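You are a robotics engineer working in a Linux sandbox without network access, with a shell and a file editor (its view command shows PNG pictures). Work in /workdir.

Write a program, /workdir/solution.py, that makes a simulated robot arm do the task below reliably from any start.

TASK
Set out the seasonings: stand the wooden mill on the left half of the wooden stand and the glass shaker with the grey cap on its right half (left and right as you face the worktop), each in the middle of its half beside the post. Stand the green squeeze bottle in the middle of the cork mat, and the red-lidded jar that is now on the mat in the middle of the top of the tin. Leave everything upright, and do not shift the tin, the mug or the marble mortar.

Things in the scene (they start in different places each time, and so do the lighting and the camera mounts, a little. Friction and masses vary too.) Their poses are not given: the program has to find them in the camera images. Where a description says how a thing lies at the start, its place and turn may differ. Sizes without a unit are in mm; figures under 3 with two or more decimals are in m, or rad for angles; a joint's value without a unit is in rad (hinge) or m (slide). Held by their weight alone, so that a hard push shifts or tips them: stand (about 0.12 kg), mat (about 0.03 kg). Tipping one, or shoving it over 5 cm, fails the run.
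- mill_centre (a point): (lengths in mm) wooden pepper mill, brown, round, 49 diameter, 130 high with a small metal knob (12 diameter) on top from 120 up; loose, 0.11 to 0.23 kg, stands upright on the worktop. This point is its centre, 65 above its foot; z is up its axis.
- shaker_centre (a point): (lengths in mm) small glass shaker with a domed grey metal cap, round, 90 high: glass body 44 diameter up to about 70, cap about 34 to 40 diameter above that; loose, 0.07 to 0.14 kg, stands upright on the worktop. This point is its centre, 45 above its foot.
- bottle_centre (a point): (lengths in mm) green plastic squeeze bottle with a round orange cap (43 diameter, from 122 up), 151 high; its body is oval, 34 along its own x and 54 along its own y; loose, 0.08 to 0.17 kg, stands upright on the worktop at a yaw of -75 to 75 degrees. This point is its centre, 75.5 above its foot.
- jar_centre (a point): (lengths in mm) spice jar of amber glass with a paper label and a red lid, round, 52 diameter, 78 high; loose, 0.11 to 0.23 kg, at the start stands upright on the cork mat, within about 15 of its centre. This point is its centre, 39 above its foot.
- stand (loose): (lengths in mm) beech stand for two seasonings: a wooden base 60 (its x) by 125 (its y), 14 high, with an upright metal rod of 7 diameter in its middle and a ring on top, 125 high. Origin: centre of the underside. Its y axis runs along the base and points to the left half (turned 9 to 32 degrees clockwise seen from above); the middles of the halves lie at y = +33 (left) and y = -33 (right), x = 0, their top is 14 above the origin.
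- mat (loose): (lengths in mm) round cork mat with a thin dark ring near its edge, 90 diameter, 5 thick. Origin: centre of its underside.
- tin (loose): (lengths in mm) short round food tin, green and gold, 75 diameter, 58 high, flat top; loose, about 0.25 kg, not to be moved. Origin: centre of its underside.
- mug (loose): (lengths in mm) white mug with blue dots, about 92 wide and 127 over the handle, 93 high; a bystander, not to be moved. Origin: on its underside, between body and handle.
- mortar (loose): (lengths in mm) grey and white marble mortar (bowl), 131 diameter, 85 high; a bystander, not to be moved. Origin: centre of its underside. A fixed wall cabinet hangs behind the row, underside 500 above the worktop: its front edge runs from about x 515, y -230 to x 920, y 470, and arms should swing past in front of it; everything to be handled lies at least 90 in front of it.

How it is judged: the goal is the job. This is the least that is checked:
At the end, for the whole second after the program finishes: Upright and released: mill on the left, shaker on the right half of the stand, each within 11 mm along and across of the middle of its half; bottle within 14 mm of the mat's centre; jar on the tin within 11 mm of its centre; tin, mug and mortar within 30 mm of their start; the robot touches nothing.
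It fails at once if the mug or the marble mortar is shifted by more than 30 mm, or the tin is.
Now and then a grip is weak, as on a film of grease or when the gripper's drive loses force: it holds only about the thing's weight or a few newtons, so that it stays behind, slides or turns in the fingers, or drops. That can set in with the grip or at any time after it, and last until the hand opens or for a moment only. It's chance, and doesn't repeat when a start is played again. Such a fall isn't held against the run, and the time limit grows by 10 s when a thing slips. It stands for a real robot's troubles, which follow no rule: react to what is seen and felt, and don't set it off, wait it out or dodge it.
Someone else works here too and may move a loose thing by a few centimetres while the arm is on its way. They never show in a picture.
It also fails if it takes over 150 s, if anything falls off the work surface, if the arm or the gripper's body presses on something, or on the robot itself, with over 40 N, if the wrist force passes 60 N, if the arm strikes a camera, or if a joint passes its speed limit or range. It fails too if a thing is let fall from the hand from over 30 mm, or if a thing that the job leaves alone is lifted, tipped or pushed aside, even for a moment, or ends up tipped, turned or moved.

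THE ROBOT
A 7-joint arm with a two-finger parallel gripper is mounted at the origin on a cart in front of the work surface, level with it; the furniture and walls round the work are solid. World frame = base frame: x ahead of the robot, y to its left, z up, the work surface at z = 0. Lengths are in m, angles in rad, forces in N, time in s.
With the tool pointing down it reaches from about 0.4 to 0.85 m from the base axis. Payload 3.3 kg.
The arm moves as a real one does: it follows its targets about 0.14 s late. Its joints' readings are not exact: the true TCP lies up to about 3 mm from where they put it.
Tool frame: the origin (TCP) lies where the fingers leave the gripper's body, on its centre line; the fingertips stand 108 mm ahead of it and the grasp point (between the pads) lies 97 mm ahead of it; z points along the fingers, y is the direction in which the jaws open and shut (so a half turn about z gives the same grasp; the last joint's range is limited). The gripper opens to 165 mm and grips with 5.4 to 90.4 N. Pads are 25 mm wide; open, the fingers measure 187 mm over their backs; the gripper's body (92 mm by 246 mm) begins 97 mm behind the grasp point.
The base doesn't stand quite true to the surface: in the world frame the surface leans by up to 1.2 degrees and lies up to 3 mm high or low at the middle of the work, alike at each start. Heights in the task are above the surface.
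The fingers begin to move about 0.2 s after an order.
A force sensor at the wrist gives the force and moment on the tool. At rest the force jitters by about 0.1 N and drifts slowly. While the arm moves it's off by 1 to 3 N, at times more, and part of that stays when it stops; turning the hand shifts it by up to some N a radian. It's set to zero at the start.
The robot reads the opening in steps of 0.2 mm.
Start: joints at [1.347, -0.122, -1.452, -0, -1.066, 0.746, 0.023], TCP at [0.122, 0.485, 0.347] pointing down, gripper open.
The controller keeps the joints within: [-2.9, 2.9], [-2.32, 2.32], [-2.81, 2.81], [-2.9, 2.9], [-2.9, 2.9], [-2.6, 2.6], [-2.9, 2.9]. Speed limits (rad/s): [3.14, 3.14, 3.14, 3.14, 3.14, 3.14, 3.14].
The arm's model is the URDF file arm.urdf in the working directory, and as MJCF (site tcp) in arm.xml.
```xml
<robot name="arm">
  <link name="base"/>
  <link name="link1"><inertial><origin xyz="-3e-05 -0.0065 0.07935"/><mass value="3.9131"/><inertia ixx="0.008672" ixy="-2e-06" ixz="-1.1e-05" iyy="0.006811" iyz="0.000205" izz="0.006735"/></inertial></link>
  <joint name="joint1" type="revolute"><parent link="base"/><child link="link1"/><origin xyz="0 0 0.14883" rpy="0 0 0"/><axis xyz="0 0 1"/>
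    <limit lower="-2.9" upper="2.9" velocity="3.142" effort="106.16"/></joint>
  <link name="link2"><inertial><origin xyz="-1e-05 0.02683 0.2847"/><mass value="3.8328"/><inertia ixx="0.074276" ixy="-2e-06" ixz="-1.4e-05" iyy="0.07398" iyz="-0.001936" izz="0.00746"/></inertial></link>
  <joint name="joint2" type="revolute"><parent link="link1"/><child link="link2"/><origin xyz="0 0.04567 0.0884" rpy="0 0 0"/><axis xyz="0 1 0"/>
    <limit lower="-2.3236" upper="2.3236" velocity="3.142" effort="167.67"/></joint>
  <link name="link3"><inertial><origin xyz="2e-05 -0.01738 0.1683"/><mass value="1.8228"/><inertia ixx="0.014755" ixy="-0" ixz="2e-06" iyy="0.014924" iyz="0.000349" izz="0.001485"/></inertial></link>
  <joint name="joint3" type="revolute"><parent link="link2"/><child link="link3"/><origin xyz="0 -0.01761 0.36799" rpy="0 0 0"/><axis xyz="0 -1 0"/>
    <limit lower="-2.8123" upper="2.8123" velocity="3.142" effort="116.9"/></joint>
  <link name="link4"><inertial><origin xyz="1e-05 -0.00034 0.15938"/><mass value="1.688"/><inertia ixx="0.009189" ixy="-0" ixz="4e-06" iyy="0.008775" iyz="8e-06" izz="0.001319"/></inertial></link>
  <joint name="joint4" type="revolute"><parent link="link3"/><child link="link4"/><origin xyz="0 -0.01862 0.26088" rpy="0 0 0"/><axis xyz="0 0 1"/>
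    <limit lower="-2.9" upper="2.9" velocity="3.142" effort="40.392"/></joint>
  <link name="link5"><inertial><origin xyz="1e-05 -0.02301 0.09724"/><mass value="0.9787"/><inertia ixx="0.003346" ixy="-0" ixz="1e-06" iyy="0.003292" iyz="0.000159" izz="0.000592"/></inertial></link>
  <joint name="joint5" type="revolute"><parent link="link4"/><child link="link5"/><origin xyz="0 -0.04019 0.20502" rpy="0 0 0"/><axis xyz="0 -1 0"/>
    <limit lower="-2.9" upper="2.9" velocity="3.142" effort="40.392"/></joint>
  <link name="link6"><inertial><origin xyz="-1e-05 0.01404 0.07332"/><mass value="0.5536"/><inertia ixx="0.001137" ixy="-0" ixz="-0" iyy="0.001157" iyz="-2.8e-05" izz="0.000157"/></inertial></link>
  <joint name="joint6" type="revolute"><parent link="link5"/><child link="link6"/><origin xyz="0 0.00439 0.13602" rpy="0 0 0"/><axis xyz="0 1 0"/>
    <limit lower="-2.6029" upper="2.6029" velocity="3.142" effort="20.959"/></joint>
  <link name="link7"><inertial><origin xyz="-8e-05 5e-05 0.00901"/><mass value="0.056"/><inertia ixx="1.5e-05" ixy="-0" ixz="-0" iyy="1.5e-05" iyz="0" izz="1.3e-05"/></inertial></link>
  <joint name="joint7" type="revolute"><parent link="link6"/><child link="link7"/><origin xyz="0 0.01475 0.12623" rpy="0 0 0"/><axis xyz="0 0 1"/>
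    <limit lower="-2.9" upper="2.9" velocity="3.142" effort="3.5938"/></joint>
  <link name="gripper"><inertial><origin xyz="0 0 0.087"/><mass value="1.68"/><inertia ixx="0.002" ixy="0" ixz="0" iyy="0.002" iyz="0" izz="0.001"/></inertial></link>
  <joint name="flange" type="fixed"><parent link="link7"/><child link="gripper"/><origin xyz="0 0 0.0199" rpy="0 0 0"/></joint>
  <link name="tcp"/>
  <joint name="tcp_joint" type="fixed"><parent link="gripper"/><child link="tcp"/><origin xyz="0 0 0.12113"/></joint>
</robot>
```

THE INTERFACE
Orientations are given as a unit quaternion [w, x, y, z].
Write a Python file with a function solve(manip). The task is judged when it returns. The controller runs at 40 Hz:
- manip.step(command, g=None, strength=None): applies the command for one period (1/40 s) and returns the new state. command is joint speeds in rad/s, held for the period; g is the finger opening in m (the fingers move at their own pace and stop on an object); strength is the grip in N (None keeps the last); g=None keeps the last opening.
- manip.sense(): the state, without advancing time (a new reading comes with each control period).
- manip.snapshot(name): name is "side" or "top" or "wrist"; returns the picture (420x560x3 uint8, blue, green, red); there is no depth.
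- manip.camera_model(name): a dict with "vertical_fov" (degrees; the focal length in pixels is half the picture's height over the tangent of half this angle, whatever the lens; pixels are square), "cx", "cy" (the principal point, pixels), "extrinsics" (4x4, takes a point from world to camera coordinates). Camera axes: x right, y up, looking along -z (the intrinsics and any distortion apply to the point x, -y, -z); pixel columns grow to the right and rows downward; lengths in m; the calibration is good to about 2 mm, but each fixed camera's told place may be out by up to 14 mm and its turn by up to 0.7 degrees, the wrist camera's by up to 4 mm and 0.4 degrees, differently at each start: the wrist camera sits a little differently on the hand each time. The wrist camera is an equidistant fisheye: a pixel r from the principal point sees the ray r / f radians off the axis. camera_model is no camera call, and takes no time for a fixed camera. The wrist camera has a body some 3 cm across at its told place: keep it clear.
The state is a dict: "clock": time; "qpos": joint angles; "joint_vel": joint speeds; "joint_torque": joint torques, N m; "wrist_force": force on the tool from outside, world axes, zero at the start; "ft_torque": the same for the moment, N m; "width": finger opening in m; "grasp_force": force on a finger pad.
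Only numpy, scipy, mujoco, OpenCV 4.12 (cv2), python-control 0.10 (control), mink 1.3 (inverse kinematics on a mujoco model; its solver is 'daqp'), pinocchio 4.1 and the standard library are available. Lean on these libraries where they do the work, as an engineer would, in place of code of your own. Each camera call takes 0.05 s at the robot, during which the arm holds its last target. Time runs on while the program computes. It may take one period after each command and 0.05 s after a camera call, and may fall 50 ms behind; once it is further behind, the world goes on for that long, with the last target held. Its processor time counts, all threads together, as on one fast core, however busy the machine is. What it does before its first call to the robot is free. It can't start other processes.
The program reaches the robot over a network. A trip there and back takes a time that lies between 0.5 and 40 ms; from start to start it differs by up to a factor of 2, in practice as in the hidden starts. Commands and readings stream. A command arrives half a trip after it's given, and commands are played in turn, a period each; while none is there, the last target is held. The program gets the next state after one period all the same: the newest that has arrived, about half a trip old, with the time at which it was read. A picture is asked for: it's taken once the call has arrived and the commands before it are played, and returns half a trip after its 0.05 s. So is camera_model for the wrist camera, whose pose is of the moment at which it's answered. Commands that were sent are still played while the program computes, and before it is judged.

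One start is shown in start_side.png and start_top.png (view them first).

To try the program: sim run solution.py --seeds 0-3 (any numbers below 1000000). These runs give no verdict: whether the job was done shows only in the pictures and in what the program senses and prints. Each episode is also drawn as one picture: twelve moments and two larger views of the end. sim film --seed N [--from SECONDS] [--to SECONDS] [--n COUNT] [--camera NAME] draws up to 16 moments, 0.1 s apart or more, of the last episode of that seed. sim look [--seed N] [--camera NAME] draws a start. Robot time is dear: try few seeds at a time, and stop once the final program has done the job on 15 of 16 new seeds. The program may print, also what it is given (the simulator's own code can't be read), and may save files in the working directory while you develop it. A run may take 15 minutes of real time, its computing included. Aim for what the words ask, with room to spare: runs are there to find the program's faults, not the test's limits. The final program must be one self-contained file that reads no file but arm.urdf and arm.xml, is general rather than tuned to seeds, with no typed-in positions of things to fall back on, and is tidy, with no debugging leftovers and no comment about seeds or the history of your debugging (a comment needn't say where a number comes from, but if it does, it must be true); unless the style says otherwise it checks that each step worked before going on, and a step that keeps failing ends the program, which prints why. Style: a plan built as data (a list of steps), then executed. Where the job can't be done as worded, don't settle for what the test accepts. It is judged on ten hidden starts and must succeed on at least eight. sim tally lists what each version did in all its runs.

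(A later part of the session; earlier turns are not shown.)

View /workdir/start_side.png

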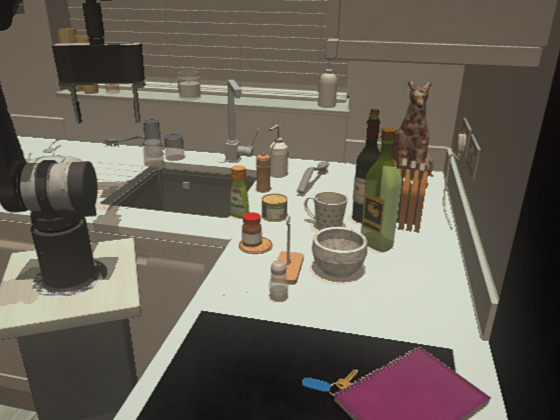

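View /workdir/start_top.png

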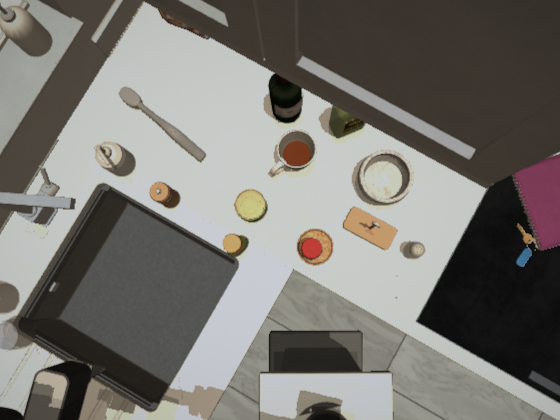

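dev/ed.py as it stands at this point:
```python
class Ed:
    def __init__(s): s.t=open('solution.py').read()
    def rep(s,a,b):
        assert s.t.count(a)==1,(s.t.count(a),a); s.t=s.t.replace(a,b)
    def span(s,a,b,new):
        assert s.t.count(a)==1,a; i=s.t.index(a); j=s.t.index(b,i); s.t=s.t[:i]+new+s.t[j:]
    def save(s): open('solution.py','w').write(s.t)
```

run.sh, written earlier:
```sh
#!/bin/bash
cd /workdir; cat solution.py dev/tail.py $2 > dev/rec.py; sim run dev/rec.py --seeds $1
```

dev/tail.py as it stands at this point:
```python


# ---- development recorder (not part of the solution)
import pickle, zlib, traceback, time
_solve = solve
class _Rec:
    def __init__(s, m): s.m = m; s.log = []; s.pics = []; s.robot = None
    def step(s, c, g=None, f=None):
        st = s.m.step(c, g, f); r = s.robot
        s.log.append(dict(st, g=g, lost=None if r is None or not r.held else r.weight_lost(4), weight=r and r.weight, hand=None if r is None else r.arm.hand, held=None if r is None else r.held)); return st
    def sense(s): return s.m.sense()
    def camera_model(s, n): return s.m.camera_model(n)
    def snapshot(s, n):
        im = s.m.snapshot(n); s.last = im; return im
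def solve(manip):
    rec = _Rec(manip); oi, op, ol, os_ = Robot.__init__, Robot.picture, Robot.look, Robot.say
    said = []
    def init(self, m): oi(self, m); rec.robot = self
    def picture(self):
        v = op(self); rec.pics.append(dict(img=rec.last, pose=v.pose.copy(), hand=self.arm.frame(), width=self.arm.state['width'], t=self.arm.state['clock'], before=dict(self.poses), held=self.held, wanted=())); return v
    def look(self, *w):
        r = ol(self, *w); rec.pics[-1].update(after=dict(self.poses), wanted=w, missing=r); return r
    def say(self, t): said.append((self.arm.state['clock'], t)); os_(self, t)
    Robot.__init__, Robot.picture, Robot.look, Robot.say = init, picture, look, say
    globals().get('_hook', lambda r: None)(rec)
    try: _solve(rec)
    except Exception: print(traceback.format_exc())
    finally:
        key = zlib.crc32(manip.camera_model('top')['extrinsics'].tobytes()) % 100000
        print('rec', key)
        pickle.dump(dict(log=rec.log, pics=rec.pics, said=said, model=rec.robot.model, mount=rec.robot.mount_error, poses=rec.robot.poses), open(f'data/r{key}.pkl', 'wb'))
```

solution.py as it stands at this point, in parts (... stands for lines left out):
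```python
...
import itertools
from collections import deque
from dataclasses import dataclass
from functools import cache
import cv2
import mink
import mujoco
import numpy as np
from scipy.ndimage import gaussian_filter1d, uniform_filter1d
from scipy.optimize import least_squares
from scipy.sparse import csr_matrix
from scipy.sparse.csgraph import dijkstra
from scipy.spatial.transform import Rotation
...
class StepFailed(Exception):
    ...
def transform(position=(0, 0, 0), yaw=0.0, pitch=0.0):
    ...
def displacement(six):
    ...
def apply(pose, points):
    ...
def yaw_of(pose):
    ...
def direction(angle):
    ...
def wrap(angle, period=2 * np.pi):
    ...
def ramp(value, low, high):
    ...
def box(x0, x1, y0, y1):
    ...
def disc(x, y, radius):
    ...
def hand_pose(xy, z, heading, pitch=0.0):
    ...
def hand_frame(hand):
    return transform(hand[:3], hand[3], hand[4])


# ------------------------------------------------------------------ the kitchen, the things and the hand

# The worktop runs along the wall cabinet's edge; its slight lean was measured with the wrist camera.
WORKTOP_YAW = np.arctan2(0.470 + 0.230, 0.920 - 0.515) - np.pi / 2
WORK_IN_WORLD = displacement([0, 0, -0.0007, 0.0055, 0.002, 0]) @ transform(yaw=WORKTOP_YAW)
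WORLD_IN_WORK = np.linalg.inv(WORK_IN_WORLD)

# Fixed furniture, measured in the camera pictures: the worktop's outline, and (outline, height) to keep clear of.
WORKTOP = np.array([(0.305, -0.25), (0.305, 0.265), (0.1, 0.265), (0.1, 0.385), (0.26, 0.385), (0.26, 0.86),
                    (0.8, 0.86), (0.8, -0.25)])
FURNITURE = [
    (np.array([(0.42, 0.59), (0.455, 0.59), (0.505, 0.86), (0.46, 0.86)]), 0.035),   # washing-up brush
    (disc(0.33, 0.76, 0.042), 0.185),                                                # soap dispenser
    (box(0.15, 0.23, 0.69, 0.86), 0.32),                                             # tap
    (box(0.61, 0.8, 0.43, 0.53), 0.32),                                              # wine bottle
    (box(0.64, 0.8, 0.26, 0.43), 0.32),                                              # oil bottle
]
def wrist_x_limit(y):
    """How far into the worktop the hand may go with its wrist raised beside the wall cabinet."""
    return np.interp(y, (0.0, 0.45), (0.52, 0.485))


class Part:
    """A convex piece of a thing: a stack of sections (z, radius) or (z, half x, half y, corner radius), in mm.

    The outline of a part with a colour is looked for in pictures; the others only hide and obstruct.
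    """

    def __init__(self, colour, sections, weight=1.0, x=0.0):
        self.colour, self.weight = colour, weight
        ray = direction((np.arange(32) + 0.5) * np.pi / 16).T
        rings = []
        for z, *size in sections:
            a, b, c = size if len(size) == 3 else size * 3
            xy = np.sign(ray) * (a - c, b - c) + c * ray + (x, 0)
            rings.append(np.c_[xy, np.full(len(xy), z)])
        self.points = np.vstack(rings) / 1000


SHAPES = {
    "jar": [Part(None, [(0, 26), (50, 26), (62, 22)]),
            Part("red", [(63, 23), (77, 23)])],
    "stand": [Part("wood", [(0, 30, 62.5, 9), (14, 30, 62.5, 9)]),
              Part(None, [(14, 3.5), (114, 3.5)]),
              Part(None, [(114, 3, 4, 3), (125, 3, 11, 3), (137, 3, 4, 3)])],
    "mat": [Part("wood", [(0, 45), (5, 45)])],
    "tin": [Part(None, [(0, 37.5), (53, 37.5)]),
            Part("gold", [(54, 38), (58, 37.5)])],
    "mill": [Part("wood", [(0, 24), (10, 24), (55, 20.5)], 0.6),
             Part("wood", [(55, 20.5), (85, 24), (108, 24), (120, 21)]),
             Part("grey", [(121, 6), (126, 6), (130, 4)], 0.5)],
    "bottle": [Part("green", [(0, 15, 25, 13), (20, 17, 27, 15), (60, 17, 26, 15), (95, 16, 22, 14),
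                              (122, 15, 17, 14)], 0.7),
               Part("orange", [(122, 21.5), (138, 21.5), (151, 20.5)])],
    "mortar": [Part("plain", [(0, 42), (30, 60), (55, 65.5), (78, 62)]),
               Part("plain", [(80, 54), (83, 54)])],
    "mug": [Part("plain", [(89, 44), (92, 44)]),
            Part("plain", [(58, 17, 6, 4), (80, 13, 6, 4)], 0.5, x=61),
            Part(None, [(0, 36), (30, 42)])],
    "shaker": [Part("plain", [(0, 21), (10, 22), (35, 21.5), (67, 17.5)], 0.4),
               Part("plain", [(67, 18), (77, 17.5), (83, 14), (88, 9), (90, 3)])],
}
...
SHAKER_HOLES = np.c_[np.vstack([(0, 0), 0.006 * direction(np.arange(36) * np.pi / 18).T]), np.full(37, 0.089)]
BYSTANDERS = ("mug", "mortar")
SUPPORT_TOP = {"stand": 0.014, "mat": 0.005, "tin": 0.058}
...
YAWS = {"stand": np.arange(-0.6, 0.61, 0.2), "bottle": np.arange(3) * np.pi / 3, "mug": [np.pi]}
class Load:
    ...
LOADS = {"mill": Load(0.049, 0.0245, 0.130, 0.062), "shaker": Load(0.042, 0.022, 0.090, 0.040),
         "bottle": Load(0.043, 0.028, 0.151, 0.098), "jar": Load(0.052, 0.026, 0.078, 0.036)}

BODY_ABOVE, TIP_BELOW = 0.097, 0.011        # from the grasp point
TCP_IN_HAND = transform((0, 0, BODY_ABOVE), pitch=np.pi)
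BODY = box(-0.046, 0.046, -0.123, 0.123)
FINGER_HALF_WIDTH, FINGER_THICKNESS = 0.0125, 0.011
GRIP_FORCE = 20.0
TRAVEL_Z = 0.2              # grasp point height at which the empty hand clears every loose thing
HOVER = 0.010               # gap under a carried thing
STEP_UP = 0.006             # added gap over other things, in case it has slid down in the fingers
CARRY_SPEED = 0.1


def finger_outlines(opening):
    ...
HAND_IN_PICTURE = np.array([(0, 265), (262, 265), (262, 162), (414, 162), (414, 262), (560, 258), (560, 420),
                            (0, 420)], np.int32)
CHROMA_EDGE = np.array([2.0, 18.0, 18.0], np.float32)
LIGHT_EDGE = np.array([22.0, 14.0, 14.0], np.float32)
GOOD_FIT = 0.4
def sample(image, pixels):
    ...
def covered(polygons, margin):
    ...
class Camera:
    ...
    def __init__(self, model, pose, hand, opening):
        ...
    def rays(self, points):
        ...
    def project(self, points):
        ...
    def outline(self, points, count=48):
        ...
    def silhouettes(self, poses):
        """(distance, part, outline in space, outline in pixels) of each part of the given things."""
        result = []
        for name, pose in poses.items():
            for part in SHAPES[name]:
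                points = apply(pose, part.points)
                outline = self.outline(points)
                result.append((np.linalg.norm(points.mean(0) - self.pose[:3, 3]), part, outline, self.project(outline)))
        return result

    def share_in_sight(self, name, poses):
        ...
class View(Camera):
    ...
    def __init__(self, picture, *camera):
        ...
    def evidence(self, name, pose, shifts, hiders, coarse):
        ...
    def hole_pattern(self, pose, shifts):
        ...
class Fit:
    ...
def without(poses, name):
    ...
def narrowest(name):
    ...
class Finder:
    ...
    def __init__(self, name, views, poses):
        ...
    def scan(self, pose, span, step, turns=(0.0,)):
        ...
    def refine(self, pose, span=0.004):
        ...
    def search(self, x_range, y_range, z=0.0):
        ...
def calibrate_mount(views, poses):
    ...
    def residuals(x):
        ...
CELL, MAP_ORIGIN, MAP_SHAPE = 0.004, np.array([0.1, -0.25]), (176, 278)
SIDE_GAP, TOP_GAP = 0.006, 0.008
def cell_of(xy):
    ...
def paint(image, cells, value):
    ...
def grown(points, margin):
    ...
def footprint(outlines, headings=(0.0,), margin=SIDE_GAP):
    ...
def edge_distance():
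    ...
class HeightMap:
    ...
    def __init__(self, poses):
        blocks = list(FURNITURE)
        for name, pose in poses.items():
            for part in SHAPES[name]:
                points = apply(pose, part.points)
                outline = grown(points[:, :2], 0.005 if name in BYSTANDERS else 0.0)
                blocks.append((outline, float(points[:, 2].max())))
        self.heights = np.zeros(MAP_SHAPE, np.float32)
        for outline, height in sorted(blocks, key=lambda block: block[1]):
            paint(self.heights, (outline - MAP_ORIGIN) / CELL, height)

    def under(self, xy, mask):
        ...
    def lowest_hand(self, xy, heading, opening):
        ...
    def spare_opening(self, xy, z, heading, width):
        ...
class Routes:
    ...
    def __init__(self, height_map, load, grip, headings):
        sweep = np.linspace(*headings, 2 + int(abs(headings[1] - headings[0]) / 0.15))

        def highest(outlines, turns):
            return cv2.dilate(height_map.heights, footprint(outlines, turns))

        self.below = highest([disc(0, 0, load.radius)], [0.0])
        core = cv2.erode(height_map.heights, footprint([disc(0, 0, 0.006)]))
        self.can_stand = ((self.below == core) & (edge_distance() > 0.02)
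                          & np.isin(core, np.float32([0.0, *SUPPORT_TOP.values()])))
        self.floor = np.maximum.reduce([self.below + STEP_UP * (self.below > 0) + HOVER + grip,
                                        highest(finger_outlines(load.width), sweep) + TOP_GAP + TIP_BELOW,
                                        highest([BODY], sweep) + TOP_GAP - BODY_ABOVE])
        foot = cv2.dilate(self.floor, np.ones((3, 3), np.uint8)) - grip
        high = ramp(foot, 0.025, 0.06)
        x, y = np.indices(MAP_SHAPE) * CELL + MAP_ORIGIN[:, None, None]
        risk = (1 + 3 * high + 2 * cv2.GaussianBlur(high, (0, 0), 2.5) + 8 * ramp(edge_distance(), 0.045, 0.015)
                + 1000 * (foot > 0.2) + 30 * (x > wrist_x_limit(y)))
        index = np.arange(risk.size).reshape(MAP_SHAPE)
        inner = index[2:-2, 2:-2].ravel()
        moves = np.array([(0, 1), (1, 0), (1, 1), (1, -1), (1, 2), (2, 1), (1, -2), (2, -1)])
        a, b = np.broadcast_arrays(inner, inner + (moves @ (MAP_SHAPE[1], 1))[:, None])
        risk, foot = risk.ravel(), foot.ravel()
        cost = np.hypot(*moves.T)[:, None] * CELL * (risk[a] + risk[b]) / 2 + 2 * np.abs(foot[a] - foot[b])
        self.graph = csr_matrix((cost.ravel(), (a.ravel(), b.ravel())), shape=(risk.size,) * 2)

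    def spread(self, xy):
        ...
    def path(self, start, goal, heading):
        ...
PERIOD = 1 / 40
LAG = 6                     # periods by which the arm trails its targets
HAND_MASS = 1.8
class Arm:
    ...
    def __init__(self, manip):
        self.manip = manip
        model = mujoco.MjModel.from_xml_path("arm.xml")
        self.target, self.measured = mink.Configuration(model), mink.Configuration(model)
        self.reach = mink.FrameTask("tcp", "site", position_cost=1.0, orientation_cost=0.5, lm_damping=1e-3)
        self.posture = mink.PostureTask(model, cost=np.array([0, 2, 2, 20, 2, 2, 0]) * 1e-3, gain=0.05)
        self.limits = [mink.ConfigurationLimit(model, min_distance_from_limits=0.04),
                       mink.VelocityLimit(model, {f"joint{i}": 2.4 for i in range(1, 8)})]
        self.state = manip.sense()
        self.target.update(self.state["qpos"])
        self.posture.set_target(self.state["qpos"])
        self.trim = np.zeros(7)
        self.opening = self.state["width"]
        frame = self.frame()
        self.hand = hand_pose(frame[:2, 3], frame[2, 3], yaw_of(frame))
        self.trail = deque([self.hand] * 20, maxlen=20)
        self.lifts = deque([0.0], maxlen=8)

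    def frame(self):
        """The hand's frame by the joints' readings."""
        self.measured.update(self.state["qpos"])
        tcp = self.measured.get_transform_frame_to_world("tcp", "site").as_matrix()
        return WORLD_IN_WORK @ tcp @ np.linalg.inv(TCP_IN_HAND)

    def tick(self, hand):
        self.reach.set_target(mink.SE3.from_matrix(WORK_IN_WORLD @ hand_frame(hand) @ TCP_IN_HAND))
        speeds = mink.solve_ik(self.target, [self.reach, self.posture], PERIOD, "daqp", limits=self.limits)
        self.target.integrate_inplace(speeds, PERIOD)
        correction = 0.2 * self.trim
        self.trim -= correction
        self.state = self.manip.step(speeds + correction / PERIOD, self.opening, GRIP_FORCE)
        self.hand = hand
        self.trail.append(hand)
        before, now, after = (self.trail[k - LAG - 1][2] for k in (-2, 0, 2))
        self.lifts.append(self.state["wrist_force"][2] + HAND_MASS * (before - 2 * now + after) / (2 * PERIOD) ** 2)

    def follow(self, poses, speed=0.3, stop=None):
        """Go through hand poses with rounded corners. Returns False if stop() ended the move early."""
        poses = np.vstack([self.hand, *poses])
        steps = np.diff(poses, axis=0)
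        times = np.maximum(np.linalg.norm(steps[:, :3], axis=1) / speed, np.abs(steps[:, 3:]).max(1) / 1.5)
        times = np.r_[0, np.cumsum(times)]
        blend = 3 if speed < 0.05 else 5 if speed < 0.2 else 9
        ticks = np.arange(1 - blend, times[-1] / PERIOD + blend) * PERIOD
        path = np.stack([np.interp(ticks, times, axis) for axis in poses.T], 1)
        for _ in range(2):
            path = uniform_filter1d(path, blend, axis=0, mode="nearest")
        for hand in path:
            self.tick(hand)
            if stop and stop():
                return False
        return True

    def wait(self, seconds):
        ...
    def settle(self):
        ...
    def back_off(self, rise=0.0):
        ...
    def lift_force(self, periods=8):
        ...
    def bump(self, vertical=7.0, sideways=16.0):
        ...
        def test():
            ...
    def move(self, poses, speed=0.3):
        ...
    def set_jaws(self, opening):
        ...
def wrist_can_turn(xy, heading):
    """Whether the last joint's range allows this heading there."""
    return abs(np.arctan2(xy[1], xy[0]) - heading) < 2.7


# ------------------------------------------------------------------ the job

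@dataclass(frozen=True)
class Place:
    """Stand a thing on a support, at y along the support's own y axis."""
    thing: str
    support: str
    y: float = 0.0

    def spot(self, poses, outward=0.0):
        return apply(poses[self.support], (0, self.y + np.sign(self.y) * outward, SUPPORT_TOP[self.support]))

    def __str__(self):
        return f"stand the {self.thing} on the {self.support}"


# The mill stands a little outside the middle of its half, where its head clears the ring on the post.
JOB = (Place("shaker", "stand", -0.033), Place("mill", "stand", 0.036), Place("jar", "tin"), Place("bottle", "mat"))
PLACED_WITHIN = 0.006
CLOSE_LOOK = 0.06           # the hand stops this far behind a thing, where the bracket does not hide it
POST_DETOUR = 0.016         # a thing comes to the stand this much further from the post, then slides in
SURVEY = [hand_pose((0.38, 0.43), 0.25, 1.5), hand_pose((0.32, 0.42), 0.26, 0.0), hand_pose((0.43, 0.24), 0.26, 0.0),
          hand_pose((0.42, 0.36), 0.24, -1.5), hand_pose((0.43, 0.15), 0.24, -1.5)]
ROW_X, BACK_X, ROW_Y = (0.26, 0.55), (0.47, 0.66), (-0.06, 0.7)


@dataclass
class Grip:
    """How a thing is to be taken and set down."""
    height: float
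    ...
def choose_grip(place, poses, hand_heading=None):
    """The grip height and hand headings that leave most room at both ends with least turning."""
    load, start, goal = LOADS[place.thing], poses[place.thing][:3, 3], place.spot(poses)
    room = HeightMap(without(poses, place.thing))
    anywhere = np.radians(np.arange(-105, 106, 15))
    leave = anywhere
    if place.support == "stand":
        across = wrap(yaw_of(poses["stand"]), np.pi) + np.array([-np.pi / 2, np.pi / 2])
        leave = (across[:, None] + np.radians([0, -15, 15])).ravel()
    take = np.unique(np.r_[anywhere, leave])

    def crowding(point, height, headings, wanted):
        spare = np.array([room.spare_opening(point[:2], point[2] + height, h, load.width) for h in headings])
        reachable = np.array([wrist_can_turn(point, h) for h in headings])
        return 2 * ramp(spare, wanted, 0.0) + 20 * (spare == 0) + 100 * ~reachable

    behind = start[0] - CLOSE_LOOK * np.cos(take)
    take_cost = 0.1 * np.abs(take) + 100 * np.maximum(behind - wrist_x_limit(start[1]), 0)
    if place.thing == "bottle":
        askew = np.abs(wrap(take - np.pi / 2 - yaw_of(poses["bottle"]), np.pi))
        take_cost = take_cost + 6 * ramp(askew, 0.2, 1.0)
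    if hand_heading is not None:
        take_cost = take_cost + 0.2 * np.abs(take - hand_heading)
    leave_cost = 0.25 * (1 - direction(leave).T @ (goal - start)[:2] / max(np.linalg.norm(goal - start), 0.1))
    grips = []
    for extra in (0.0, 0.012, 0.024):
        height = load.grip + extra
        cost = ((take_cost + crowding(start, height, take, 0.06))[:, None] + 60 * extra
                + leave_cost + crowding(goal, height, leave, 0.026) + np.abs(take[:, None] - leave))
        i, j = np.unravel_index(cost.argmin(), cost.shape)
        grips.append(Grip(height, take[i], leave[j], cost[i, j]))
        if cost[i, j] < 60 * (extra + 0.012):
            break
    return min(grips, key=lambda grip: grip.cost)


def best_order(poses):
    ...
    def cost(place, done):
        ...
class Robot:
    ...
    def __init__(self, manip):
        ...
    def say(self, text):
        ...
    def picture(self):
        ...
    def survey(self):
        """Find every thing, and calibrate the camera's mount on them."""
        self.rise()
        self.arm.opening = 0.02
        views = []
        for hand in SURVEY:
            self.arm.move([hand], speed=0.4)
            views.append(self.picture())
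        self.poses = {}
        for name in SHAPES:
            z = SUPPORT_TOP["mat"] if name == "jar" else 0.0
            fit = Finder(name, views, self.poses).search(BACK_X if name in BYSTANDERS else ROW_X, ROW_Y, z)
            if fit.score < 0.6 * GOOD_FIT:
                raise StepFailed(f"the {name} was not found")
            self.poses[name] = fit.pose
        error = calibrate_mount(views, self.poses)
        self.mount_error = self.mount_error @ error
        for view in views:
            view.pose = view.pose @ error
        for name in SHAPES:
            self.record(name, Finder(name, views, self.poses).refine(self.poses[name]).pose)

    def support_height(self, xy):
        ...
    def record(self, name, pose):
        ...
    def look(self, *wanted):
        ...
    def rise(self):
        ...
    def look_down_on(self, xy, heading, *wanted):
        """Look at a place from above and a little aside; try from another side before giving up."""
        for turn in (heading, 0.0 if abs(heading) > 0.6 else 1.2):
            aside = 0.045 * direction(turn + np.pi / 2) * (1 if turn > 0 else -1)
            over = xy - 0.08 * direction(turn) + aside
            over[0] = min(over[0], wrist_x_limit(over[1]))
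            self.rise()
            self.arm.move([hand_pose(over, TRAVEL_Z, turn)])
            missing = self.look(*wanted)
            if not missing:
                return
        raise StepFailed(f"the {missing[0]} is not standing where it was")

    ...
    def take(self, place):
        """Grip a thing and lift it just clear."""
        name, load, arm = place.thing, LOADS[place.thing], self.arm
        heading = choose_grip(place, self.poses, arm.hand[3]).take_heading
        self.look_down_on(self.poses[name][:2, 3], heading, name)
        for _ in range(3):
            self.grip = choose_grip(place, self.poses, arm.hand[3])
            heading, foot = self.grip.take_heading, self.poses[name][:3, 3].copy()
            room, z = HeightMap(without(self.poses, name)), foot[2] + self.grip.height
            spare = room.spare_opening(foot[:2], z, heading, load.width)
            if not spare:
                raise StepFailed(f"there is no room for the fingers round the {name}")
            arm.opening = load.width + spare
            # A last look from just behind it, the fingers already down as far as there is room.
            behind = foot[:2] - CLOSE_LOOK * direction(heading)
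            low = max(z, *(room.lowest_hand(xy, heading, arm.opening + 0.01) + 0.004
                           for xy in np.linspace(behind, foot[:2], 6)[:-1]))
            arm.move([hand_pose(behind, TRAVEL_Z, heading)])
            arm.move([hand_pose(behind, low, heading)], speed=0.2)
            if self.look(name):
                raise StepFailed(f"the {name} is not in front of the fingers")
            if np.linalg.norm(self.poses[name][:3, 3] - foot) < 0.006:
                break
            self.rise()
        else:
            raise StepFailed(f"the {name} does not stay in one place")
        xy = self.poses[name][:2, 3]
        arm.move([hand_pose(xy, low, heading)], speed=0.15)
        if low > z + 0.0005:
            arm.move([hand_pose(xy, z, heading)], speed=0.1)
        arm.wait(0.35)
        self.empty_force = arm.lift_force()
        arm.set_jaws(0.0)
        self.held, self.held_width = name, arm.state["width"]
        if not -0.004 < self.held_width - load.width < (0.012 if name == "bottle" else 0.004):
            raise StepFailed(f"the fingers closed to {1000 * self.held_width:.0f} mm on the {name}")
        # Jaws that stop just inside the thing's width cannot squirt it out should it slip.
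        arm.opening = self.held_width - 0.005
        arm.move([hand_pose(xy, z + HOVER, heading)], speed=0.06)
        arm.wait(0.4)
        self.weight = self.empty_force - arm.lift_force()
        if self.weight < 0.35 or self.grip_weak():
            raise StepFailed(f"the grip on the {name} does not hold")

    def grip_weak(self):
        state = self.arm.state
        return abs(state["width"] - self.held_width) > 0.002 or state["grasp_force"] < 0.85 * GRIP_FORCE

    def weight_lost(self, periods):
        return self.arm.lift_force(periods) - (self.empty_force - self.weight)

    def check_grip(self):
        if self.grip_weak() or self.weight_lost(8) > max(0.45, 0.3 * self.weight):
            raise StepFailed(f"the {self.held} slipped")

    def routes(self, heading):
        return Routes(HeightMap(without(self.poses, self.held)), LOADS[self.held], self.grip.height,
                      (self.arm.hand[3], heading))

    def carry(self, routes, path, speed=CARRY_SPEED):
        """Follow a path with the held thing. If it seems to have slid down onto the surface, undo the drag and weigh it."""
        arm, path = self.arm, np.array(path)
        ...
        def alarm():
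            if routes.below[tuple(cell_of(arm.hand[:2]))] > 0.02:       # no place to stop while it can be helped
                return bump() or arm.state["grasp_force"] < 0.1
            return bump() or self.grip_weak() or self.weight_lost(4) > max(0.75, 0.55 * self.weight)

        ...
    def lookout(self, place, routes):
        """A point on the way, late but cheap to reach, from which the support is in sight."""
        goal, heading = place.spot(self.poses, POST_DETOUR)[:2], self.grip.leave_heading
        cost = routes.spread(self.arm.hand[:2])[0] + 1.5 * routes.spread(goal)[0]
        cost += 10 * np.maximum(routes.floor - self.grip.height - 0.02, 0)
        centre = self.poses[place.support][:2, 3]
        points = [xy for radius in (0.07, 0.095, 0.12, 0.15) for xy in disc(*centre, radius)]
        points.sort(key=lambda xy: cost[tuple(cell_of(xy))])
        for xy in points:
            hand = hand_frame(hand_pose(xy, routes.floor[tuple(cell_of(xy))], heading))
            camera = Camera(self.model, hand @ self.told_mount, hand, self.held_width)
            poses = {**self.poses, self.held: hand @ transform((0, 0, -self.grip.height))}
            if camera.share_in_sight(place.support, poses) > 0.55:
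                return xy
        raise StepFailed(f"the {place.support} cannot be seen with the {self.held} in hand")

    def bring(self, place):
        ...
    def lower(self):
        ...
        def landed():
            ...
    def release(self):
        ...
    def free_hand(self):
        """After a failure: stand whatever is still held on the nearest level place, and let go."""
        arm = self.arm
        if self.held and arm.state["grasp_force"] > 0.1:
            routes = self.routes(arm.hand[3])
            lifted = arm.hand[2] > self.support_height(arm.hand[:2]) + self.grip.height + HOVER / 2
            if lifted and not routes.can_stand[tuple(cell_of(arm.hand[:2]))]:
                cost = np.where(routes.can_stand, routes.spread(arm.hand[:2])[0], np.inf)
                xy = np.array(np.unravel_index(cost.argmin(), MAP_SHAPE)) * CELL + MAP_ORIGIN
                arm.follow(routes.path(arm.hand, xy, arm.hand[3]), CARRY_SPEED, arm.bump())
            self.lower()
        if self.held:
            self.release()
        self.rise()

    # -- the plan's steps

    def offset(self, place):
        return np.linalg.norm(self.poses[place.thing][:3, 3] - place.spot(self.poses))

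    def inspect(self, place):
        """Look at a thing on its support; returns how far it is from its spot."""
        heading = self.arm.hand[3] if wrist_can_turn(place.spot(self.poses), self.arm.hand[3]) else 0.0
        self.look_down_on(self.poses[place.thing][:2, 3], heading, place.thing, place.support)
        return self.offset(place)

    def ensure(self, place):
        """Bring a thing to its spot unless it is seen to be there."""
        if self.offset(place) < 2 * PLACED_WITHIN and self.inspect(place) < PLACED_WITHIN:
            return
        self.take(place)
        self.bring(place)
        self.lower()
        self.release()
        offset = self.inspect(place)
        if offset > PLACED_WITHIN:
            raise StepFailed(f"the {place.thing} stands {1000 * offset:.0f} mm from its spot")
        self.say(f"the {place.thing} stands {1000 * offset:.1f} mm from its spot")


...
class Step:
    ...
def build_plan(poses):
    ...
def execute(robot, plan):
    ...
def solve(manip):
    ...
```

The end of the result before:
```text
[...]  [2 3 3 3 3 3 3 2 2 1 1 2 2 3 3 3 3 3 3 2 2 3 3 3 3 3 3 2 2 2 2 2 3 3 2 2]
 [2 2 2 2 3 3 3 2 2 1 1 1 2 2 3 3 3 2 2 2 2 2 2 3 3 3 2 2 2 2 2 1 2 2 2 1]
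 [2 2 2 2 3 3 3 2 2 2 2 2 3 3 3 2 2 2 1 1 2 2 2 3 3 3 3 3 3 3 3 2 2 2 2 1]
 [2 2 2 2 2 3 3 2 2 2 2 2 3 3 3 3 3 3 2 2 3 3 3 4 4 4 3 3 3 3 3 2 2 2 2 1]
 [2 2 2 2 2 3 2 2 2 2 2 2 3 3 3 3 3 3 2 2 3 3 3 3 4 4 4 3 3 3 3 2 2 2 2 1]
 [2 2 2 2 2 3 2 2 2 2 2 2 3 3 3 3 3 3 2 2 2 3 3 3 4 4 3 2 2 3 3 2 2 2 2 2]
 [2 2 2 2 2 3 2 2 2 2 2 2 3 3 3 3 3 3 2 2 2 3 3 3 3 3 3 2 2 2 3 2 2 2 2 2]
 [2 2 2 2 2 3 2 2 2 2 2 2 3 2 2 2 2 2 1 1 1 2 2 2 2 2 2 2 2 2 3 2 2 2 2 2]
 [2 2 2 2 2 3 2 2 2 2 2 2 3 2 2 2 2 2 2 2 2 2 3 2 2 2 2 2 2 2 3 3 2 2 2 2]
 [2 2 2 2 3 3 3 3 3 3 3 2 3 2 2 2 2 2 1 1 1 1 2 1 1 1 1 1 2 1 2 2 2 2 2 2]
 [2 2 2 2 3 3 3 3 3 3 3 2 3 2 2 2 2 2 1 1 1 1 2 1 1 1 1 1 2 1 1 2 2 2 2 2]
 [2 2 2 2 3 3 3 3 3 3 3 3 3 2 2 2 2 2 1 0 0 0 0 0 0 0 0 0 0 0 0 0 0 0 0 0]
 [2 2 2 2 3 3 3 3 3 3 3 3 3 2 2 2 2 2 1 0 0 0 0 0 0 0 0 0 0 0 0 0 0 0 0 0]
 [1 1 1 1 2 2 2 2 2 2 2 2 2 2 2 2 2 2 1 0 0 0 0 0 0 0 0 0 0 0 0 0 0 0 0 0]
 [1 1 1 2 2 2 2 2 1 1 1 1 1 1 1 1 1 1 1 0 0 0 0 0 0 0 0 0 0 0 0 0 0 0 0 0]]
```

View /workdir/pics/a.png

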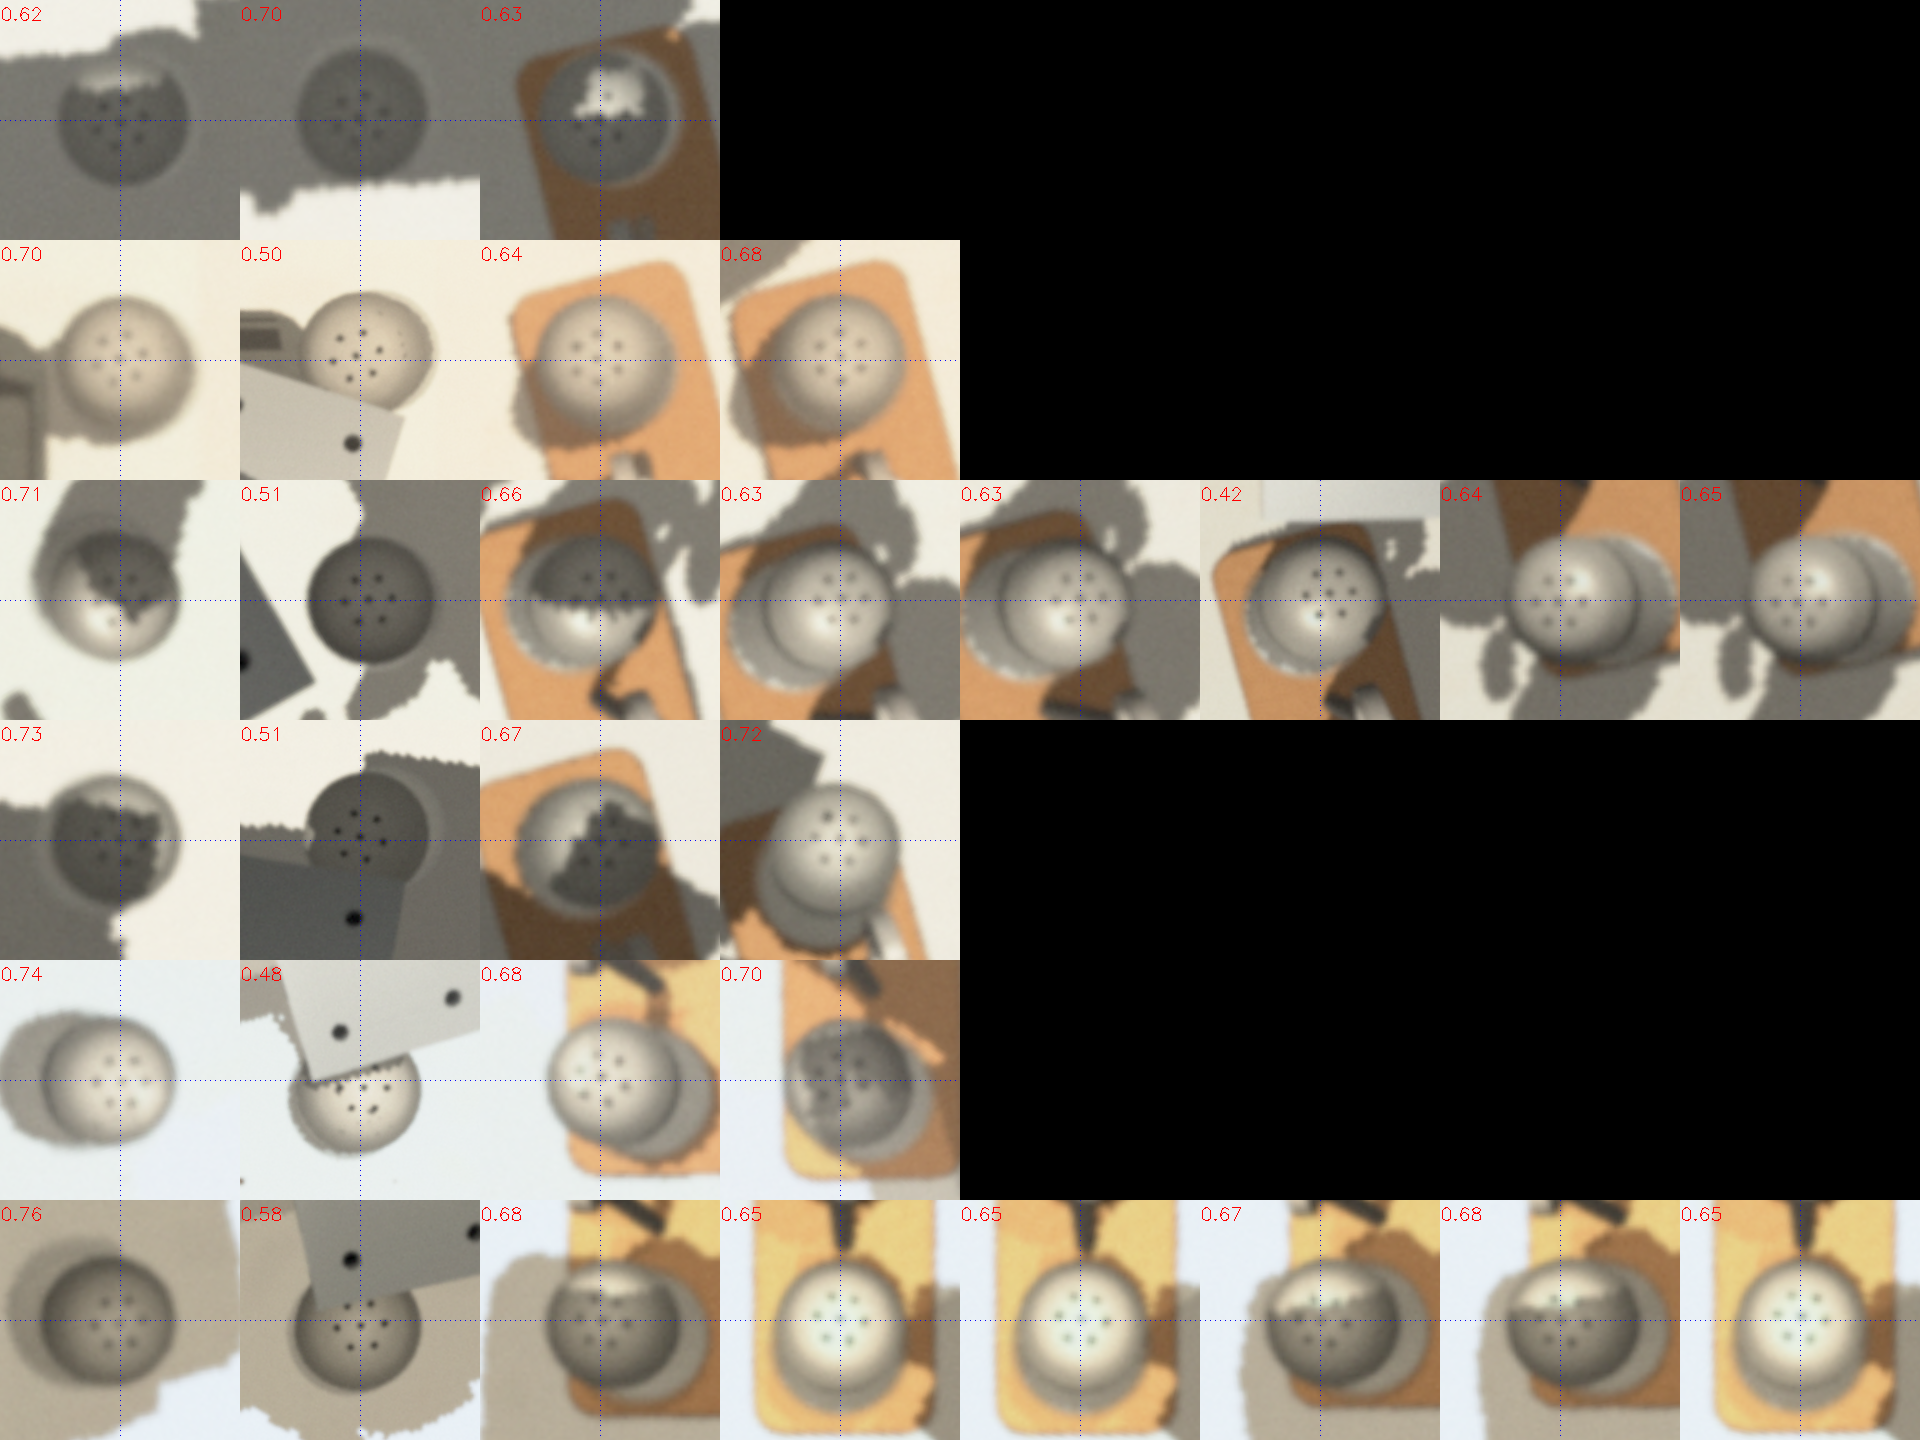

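```bash
cd /workdir; python - <<'E'
import sys;sys.path.insert(0,'dev')
from ed import Ed
e=Ed()
e.span('    "mortar": [Part','    "shaker": [Part','''    "mortar": [Part("plain", [(0, 42), (30, 60), (55, 65.5), (81, 62)]),
               Part("plain", [(77, 54), (78, 54)])],
    "mug": [Part("plain", [(87, 44), (90, 44)]),
            Part("plain", [(25, 12, 6, 4), (54, 22, 6, 4), (77, 16, 6, 4)], 0.5, x=59),
            Part(None, [(0, 36), (30, 42)])],
''')
e.rep('''                blocks.append((outline, float(points[:, 2].max())))''','''                blocks.append((outline, float(points[:, 2].max() + margin)))''')
e.rep('''                outline = grown(points[:, :2], 0.005 if name in BYSTANDERS else 0.0)
''','''                outline = grown(points[:, :2], margin)
''')
e.rep('''            for part in SHAPES[name]:
                points = apply(pose, part.points)
                outline = grown''','''            margin = 0.005 if name in BYSTANDERS else 0.0
            for part in SHAPES[name]:
                points = apply(pose, part.points)
                outline = grown''')
e.rep('box(0.15, 0.23, 0.69, 0.86), 0.32), ','box(0.1, 0.23, 0.685, 0.86), 0.315),')
e.rep('0.43, 0.53), 0.32), ','0.43, 0.53), 0.315),')
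e.rep('0.26, 0.43), 0.32), ','0.26, 0.43), 0.315),')
e.rep('TRAVEL_Z = 0.2              # grasp point height at which the empty hand clears every loose thing','TRAVEL_Z = 0.235            # here the fingers clear every loose thing, and the body clears the tap')
e.span('SURVEY = [','ROW_X, BACK_X','''SURVEY = [hand_pose((x, y), 0.26, heading) for x, y, heading in
          ((0.43, 0.475, 1.5), (0.44, 0.235, 1.5), (0.335, 0.36, 0.0), (0.315, 0.245, 0.0),
           (0.44, 0.33, -1.3), (0.38, 0.135, -1.3))]
''')
e.rep('''            self.record(name, Finder(name, views, self.poses).refine(self.poses[name]).pose)
''','''            finder, pose = Finder(name, views, self.poses), self.poses[name]
            if name in ("bottle", "mug"):
                pose = finder.scan(pose, 0.003, 0.0015, np.arange(-1.5, 1.6, 0.125)).pose
            self.record(name, finder.refine(pose).pose)
''')
# load monitor
e.rep('        self.lifts = deque([0.0], maxlen=8)\n','        self.lifts = deque([0.0], maxlen=40)\n        self.climb = 0.0\n')
e.span('        before, now, after = (self.trail','    def follow','''        self.measured.update(self.state["qpos"])
        tcp = self.measured.get_transform_frame_to_world("tcp", "site").rotation()
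        climb = tcp.apply(self.measured.get_frame_jacobian("tcp", "site")[:3] @ self.state["joint_vel"])[2]
        self.lifts.append(self.state["wrist_force"][2] + HAND_MASS * (climb - self.climb) / PERIOD)
        self.climb = climb

''')
e.rep('''    def bump(''','''    def lift_jump(self):
        """By how much that force has just risen."""
        return self.lift_force(4) - np.median(list(self.lifts)[:-4])

    def bump(''')
e.rep('blend = 3 if speed < 0.05 else 5 if speed < 0.2 else 9','blend = 3 if speed < 0.05 else 5 if speed < 0.1 else 7 if speed < 0.2 else 9')
e.span('    def weight_lost(','    def routes(','''    def check_grip(self):
        hanging = self.empty_force - self.arm.lift_force()
        if self.grip_weak() or self.weight - hanging > max(0.6, 0.35 * self.weight):
            raise StepFailed(f"the {self.held} slipped")

''')
e.rep('self.weight_lost(4) > max(0.75, 0.55 * self.weight)','arm.lift_jump() > max(0.9, 0.55 * self.weight)')
e.rep('''        arm.move([hand_pose(xy, z + HOVER, heading)], speed=0.06)
        arm.wait(0.4)
''','''        arm.follow([hand_pose(xy, z + HOVER, heading)], speed=0.06)
        arm.wait(0.45)
''')
e.rep('''            raise StepFailed(f"the grip on the {name} does not hold")
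''','''            raise StepFailed(f"the grip on the {name} does not hold")
        arm.lifts.extend([arm.lift_force()] * arm.lifts.maxlen)
        if foot[2] == SUPPORT_TOP["stand"]:
            outward = xy - self.poses["stand"][:2, 3]
            arm.move([hand_pose(xy + POST_DETOUR * outward / np.linalg.norm(outward), z + HOVER, heading)], speed=0.04)
''')
e.span('        core = cv2.erode','        self.floor =','''        core = cv2.erode(height_map.heights, footprint([disc(0, 0, 0.005)]))
        self.can_stand = ((highest([disc(0, 0, load.radius - 0.011)], [0.0]) == core) & (edge_distance() > 0.02)
                          & np.isin(core, np.float32([0.0, *SUPPORT_TOP.values()])))
''')
e.rep('cost = np.where(routes.can_stand, routes.spread(arm.hand[:2])[0], np.inf)','''roomy = cv2.erode(routes.can_stand.astype(np.uint8), np.ones((5, 5), np.uint8))
                cost = np.where(roomy, routes.spread(arm.hand[:2])[0], np.inf)''')
e.rep('2 * cv2.GaussianBlur(high, (0, 0), 2.5)','4 * cv2.GaussianBlur(high, (0, 0), 4.0)')
e.rep('take_cost + 0.2 * np.abs(take - hand_heading)','take_cost + 0.05 * np.abs(take - hand_heading) + 0.1 * (np.abs(take - hand_heading) > 0.05)')
e.rep('leave_cost = 0.25 * (1','leave_cost = 0.4 * (1')
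e.rep('CLOSE_LOOK = 0.06 ','CLOSE_LOOK = 0.075')
e.rep('''(1 if turn > 0 else -1)
            over = xy - 0.08 * direction(turn) + aside''','''(1 if turn * (xy[0] - 0.38) > 0 else -1)
            over = xy - 0.09 * direction(turn) + aside''')
e.rep('''        points = [xy for radius in (0.07, 0.095, 0.12, 0.15) for xy in disc(*centre, radius)]
''','''        points = [self.arm.hand[:2]] + [xy for radius in (0.08, 0.1, 0.12, 0.15) for xy in disc(*centre, radius)]
''')
e.rep('poses) > 0.55:','poses) > 0.5:')
# targets
e.span('    """Stand a thing on a support,','    def __str__','''    """Stand a thing on a support, at y along the support's own y axis, or spare further out than that."""
    thing: str
    support: str
    y: float = 0.0
    spare: float = 0.0

    def spot(self, poses, outward=0.0):
        y = self.y + np.sign(self.y) * (self.spare + outward)
        return apply(poses[self.support], (0, y, SUPPORT_TOP[self.support]))

    def offset(self, poses):
        """How far the thing is from the middle of its place."""
        return np.linalg.norm(poses[self.thing][:3, 3] - self.spot(poses, -self.spare))

''')
e.rep('''JOB = (Place("shaker", "stand", -0.033), Place("mill", "stand", 0.036), Place("jar", "tin"), Place("bottle", "mat"))
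PLACED_WITHIN = 0.006''','''JOB = (Place("shaker", "stand", -0.033), Place("mill", "stand", 0.033, spare=0.003),
       Place("jar", "tin"), Place("bottle", "mat"))
PLACED_WITHIN, STILL_WITHIN = 0.007, 0.0085''')
e.span('    def offset(self, place):','    def inspect','')
e.rep('        return self.offset(place)\n','        return place.offset(self.poses)\n')
e.rep('if self.offset(place) < 2 * PLACED_WITHIN and self.inspect(place) < PLACED_WITHIN:','if place.offset(self.poses) < STILL_WITHIN and self.inspect(place) < STILL_WITHIN:')
e.save()
E
sed -i 's/r.weight_lost(4)/r.arm.lift_jump()/' dev/tail.py; dev/run.sh 4-9
```

```text
seed 4: ran (91.78 s, 9.17 s of it while the program computed)
  peaks (forces smoothed over 0.04 s; joint_speed as a share of its limit): {'wrist_N': 12.6, 'joint_speed': 0.7}
  printed:
      0.0 s  survey the worktop
      9.5 s  stand the mill on the stand
     33.2 s  the mill stands 3.0 mm from its spot
     33.2 s  stand the jar on the tin
     49.8 s  the jar stands 1.6 mm from its spot
     49.8 s  stand the bottle on the mat
     65.4 s  the bottle stands 1.5 mm from its spot
     65.4 s  stand the shaker on the stand
     85.2 s  the shaker stands 1.2 mm from its spot
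     85.2 s  check the bottle
     87.2 s  check the jar
     88.9 s  check the mill
     90.3 s  done
     90.3 s  leave the hand clear
    rec 99907
seed 5: ran (90.95 s, 9.51 s of it while the program computed)
  peaks (forces smoothed over 0.04 s; joint_speed as a share of its limit): {'wrist_N': 13.28, 'joint_speed': 0.66}
  printed:
      0.0 s  survey the worktop
      9.5 s  stand the jar on the tin
     34.1 s  the jar stands 0.8 mm from its spot
     34.1 s  stand the mill on the stand
     50.2 s  the mill stands 2.3 mm from its spot
     50.2 s  stand the shaker on the stand
     69.8 s  the shaker stands 1.3 mm from its spot
     69.8 s  stand the bottle on the mat
     85.2 s  the bottle stands 1.2 mm from its spot
     85.2 s  check the shaker
     86.6 s  check the mill
     87.7 s  check the jar
     89.5 s  done
     89.5 s  leave the hand clear
    rec 76272
seed 6: ran (85.23 s, 9.14 s of it while the program computed)
  peaks (forces smoothed over 0.04 s; joint_speed as a share of its limit): {'wrist_N': 15.1, 'joint_speed': 0.59}
  printed:
      0.0 s  survey the worktop
      9.5 s  stand the shaker on the stand
     33.3 s  the shaker stands 1.7 mm from its spot
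     33.3 s  stand the jar on the tin
     47.0 s  the jar stands 2.3 mm from its spot
     47.0 s  stand the mill on the stand
     65.9 s  the mill stands 2.3 mm from its spot
     65.9 s  stand the bottle on the mat
     78.9 s  the bottle stands 0.7 mm from its spot
     78.9 s  check the mill
     80.2 s  check the jar
     81.9 s  check the shaker
     83.8 s  done
     83.8 s  leave the hand clear
    rec 8939
seed 7: ran (105.23 s, 9.43 s of it while the program computed)
  peaks (forces smoothed over 0.04 s; joint_speed as a share of its limit): {'wrist_N': 14.72, 'joint_speed': 0.64}
  printed:
      0.0 s  survey the worktop
      9.5 s  stand the shaker on the stand
     33.5 s  the shaker stands 2.1 mm from its spot
     33.5 s  stand the mill on the stand
     49.6 s  the mill stands 1.6 mm from its spot
     49.6 s  stand the jar on the tin
     58.1 s  failed: the jar slipped
     75.1 s  the jar stands 0.3 mm from its spot
     75.1 s  stand the bottle on the mat
     84.1 s  failed: the bottle slipped
    100.3 s  the bottle stands 1.2 mm from its spot
    100.3 s  check the jar
    101.6 s  check the mill
    102.8 s  check the shaker
    103.8 s  done
    103.8 s  leave the hand clear
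    rec 68075
seed 8: ran (89.62 s, 9.05 s of it while the program computed)
  peaks (forces smoothed over 0.04 s; joint_speed as a share of its limit): {'wrist_N': 12.58, 'joint_speed': 0.59}; upsets: ['mill was moved 16 mm at 21.2 s']
  printed:
      0.0 s  survey the worktop
      9.5 s  stand the jar on the tin
     21.9 s  the mill is 16 mm from where it was expected
     33.4 s  the jar stands 1.0 mm from its spot
     33.4 s  stand the shaker on the stand
     49.6 s  the shaker stands 0.9 mm from its spot
     49.6 s  stand the mill on the stand
     65.4 s  the mill stands 2.3 mm from its spot
     65.4 s  stand the bottle on the mat
     84.0 s  the bottle stands 0.7 mm from its spot
     84.0 s  check the mill
     85.3 s  check the shaker
     86.5 s  check the jar
     88.2 s  done
     88.2 s  leave the hand clear
    rec 50622
seed 9: ran (88.07 s, 9.6 s of it while the program computed)
  peaks (forces smoothed over 0.04 s; joint_speed as a share of its limit): {'wrist_N': 13.89, 'joint_speed': 0.65}; upsets: ['mill was moved 22 mm at 28.2 s']
  printed:
      0.0 s  survey the worktop
      9.5 s  stand the shaker on the stand
     34.9 s  the shaker stands 3.4 mm from its spot
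     34.9 s  stand the mill on the stand
     37.6 s  the mill is 22 mm from where it was expected
     52.0 s  the mill stands 1.5 mm from its spot
     52.0 s  stand the jar on the tin
     67.3 s  the jar stands 0.7 mm from its spot
     67.3 s  stand the bottle on the mat
     76.4 s  stopped to weigh the bottle
     82.8 s  the bottle stands 0.7 mm from its spot
     82.8 s  check the jar
     84.2 s  check the mill
     85.5 s  check the shaker
     86.6 s  done
     86.6 s  leave the hand clear
    rec 60197
seed 4 drawn, picture: /workdir/pics/film_17_4.png
seed 5 drawn, picture: /workdir/pics/film_17_5.png
seed 6 drawn, picture: /workdir/pics/film_17_6.png
seed 7 drawn, picture: /workdir/pics/film_17_7.png
seed 8 drawn, picture: /workdir/pics/film_17_8.png
seed 9 drawn, picture: /workdir/pics/film_17_9.png
6 run
```

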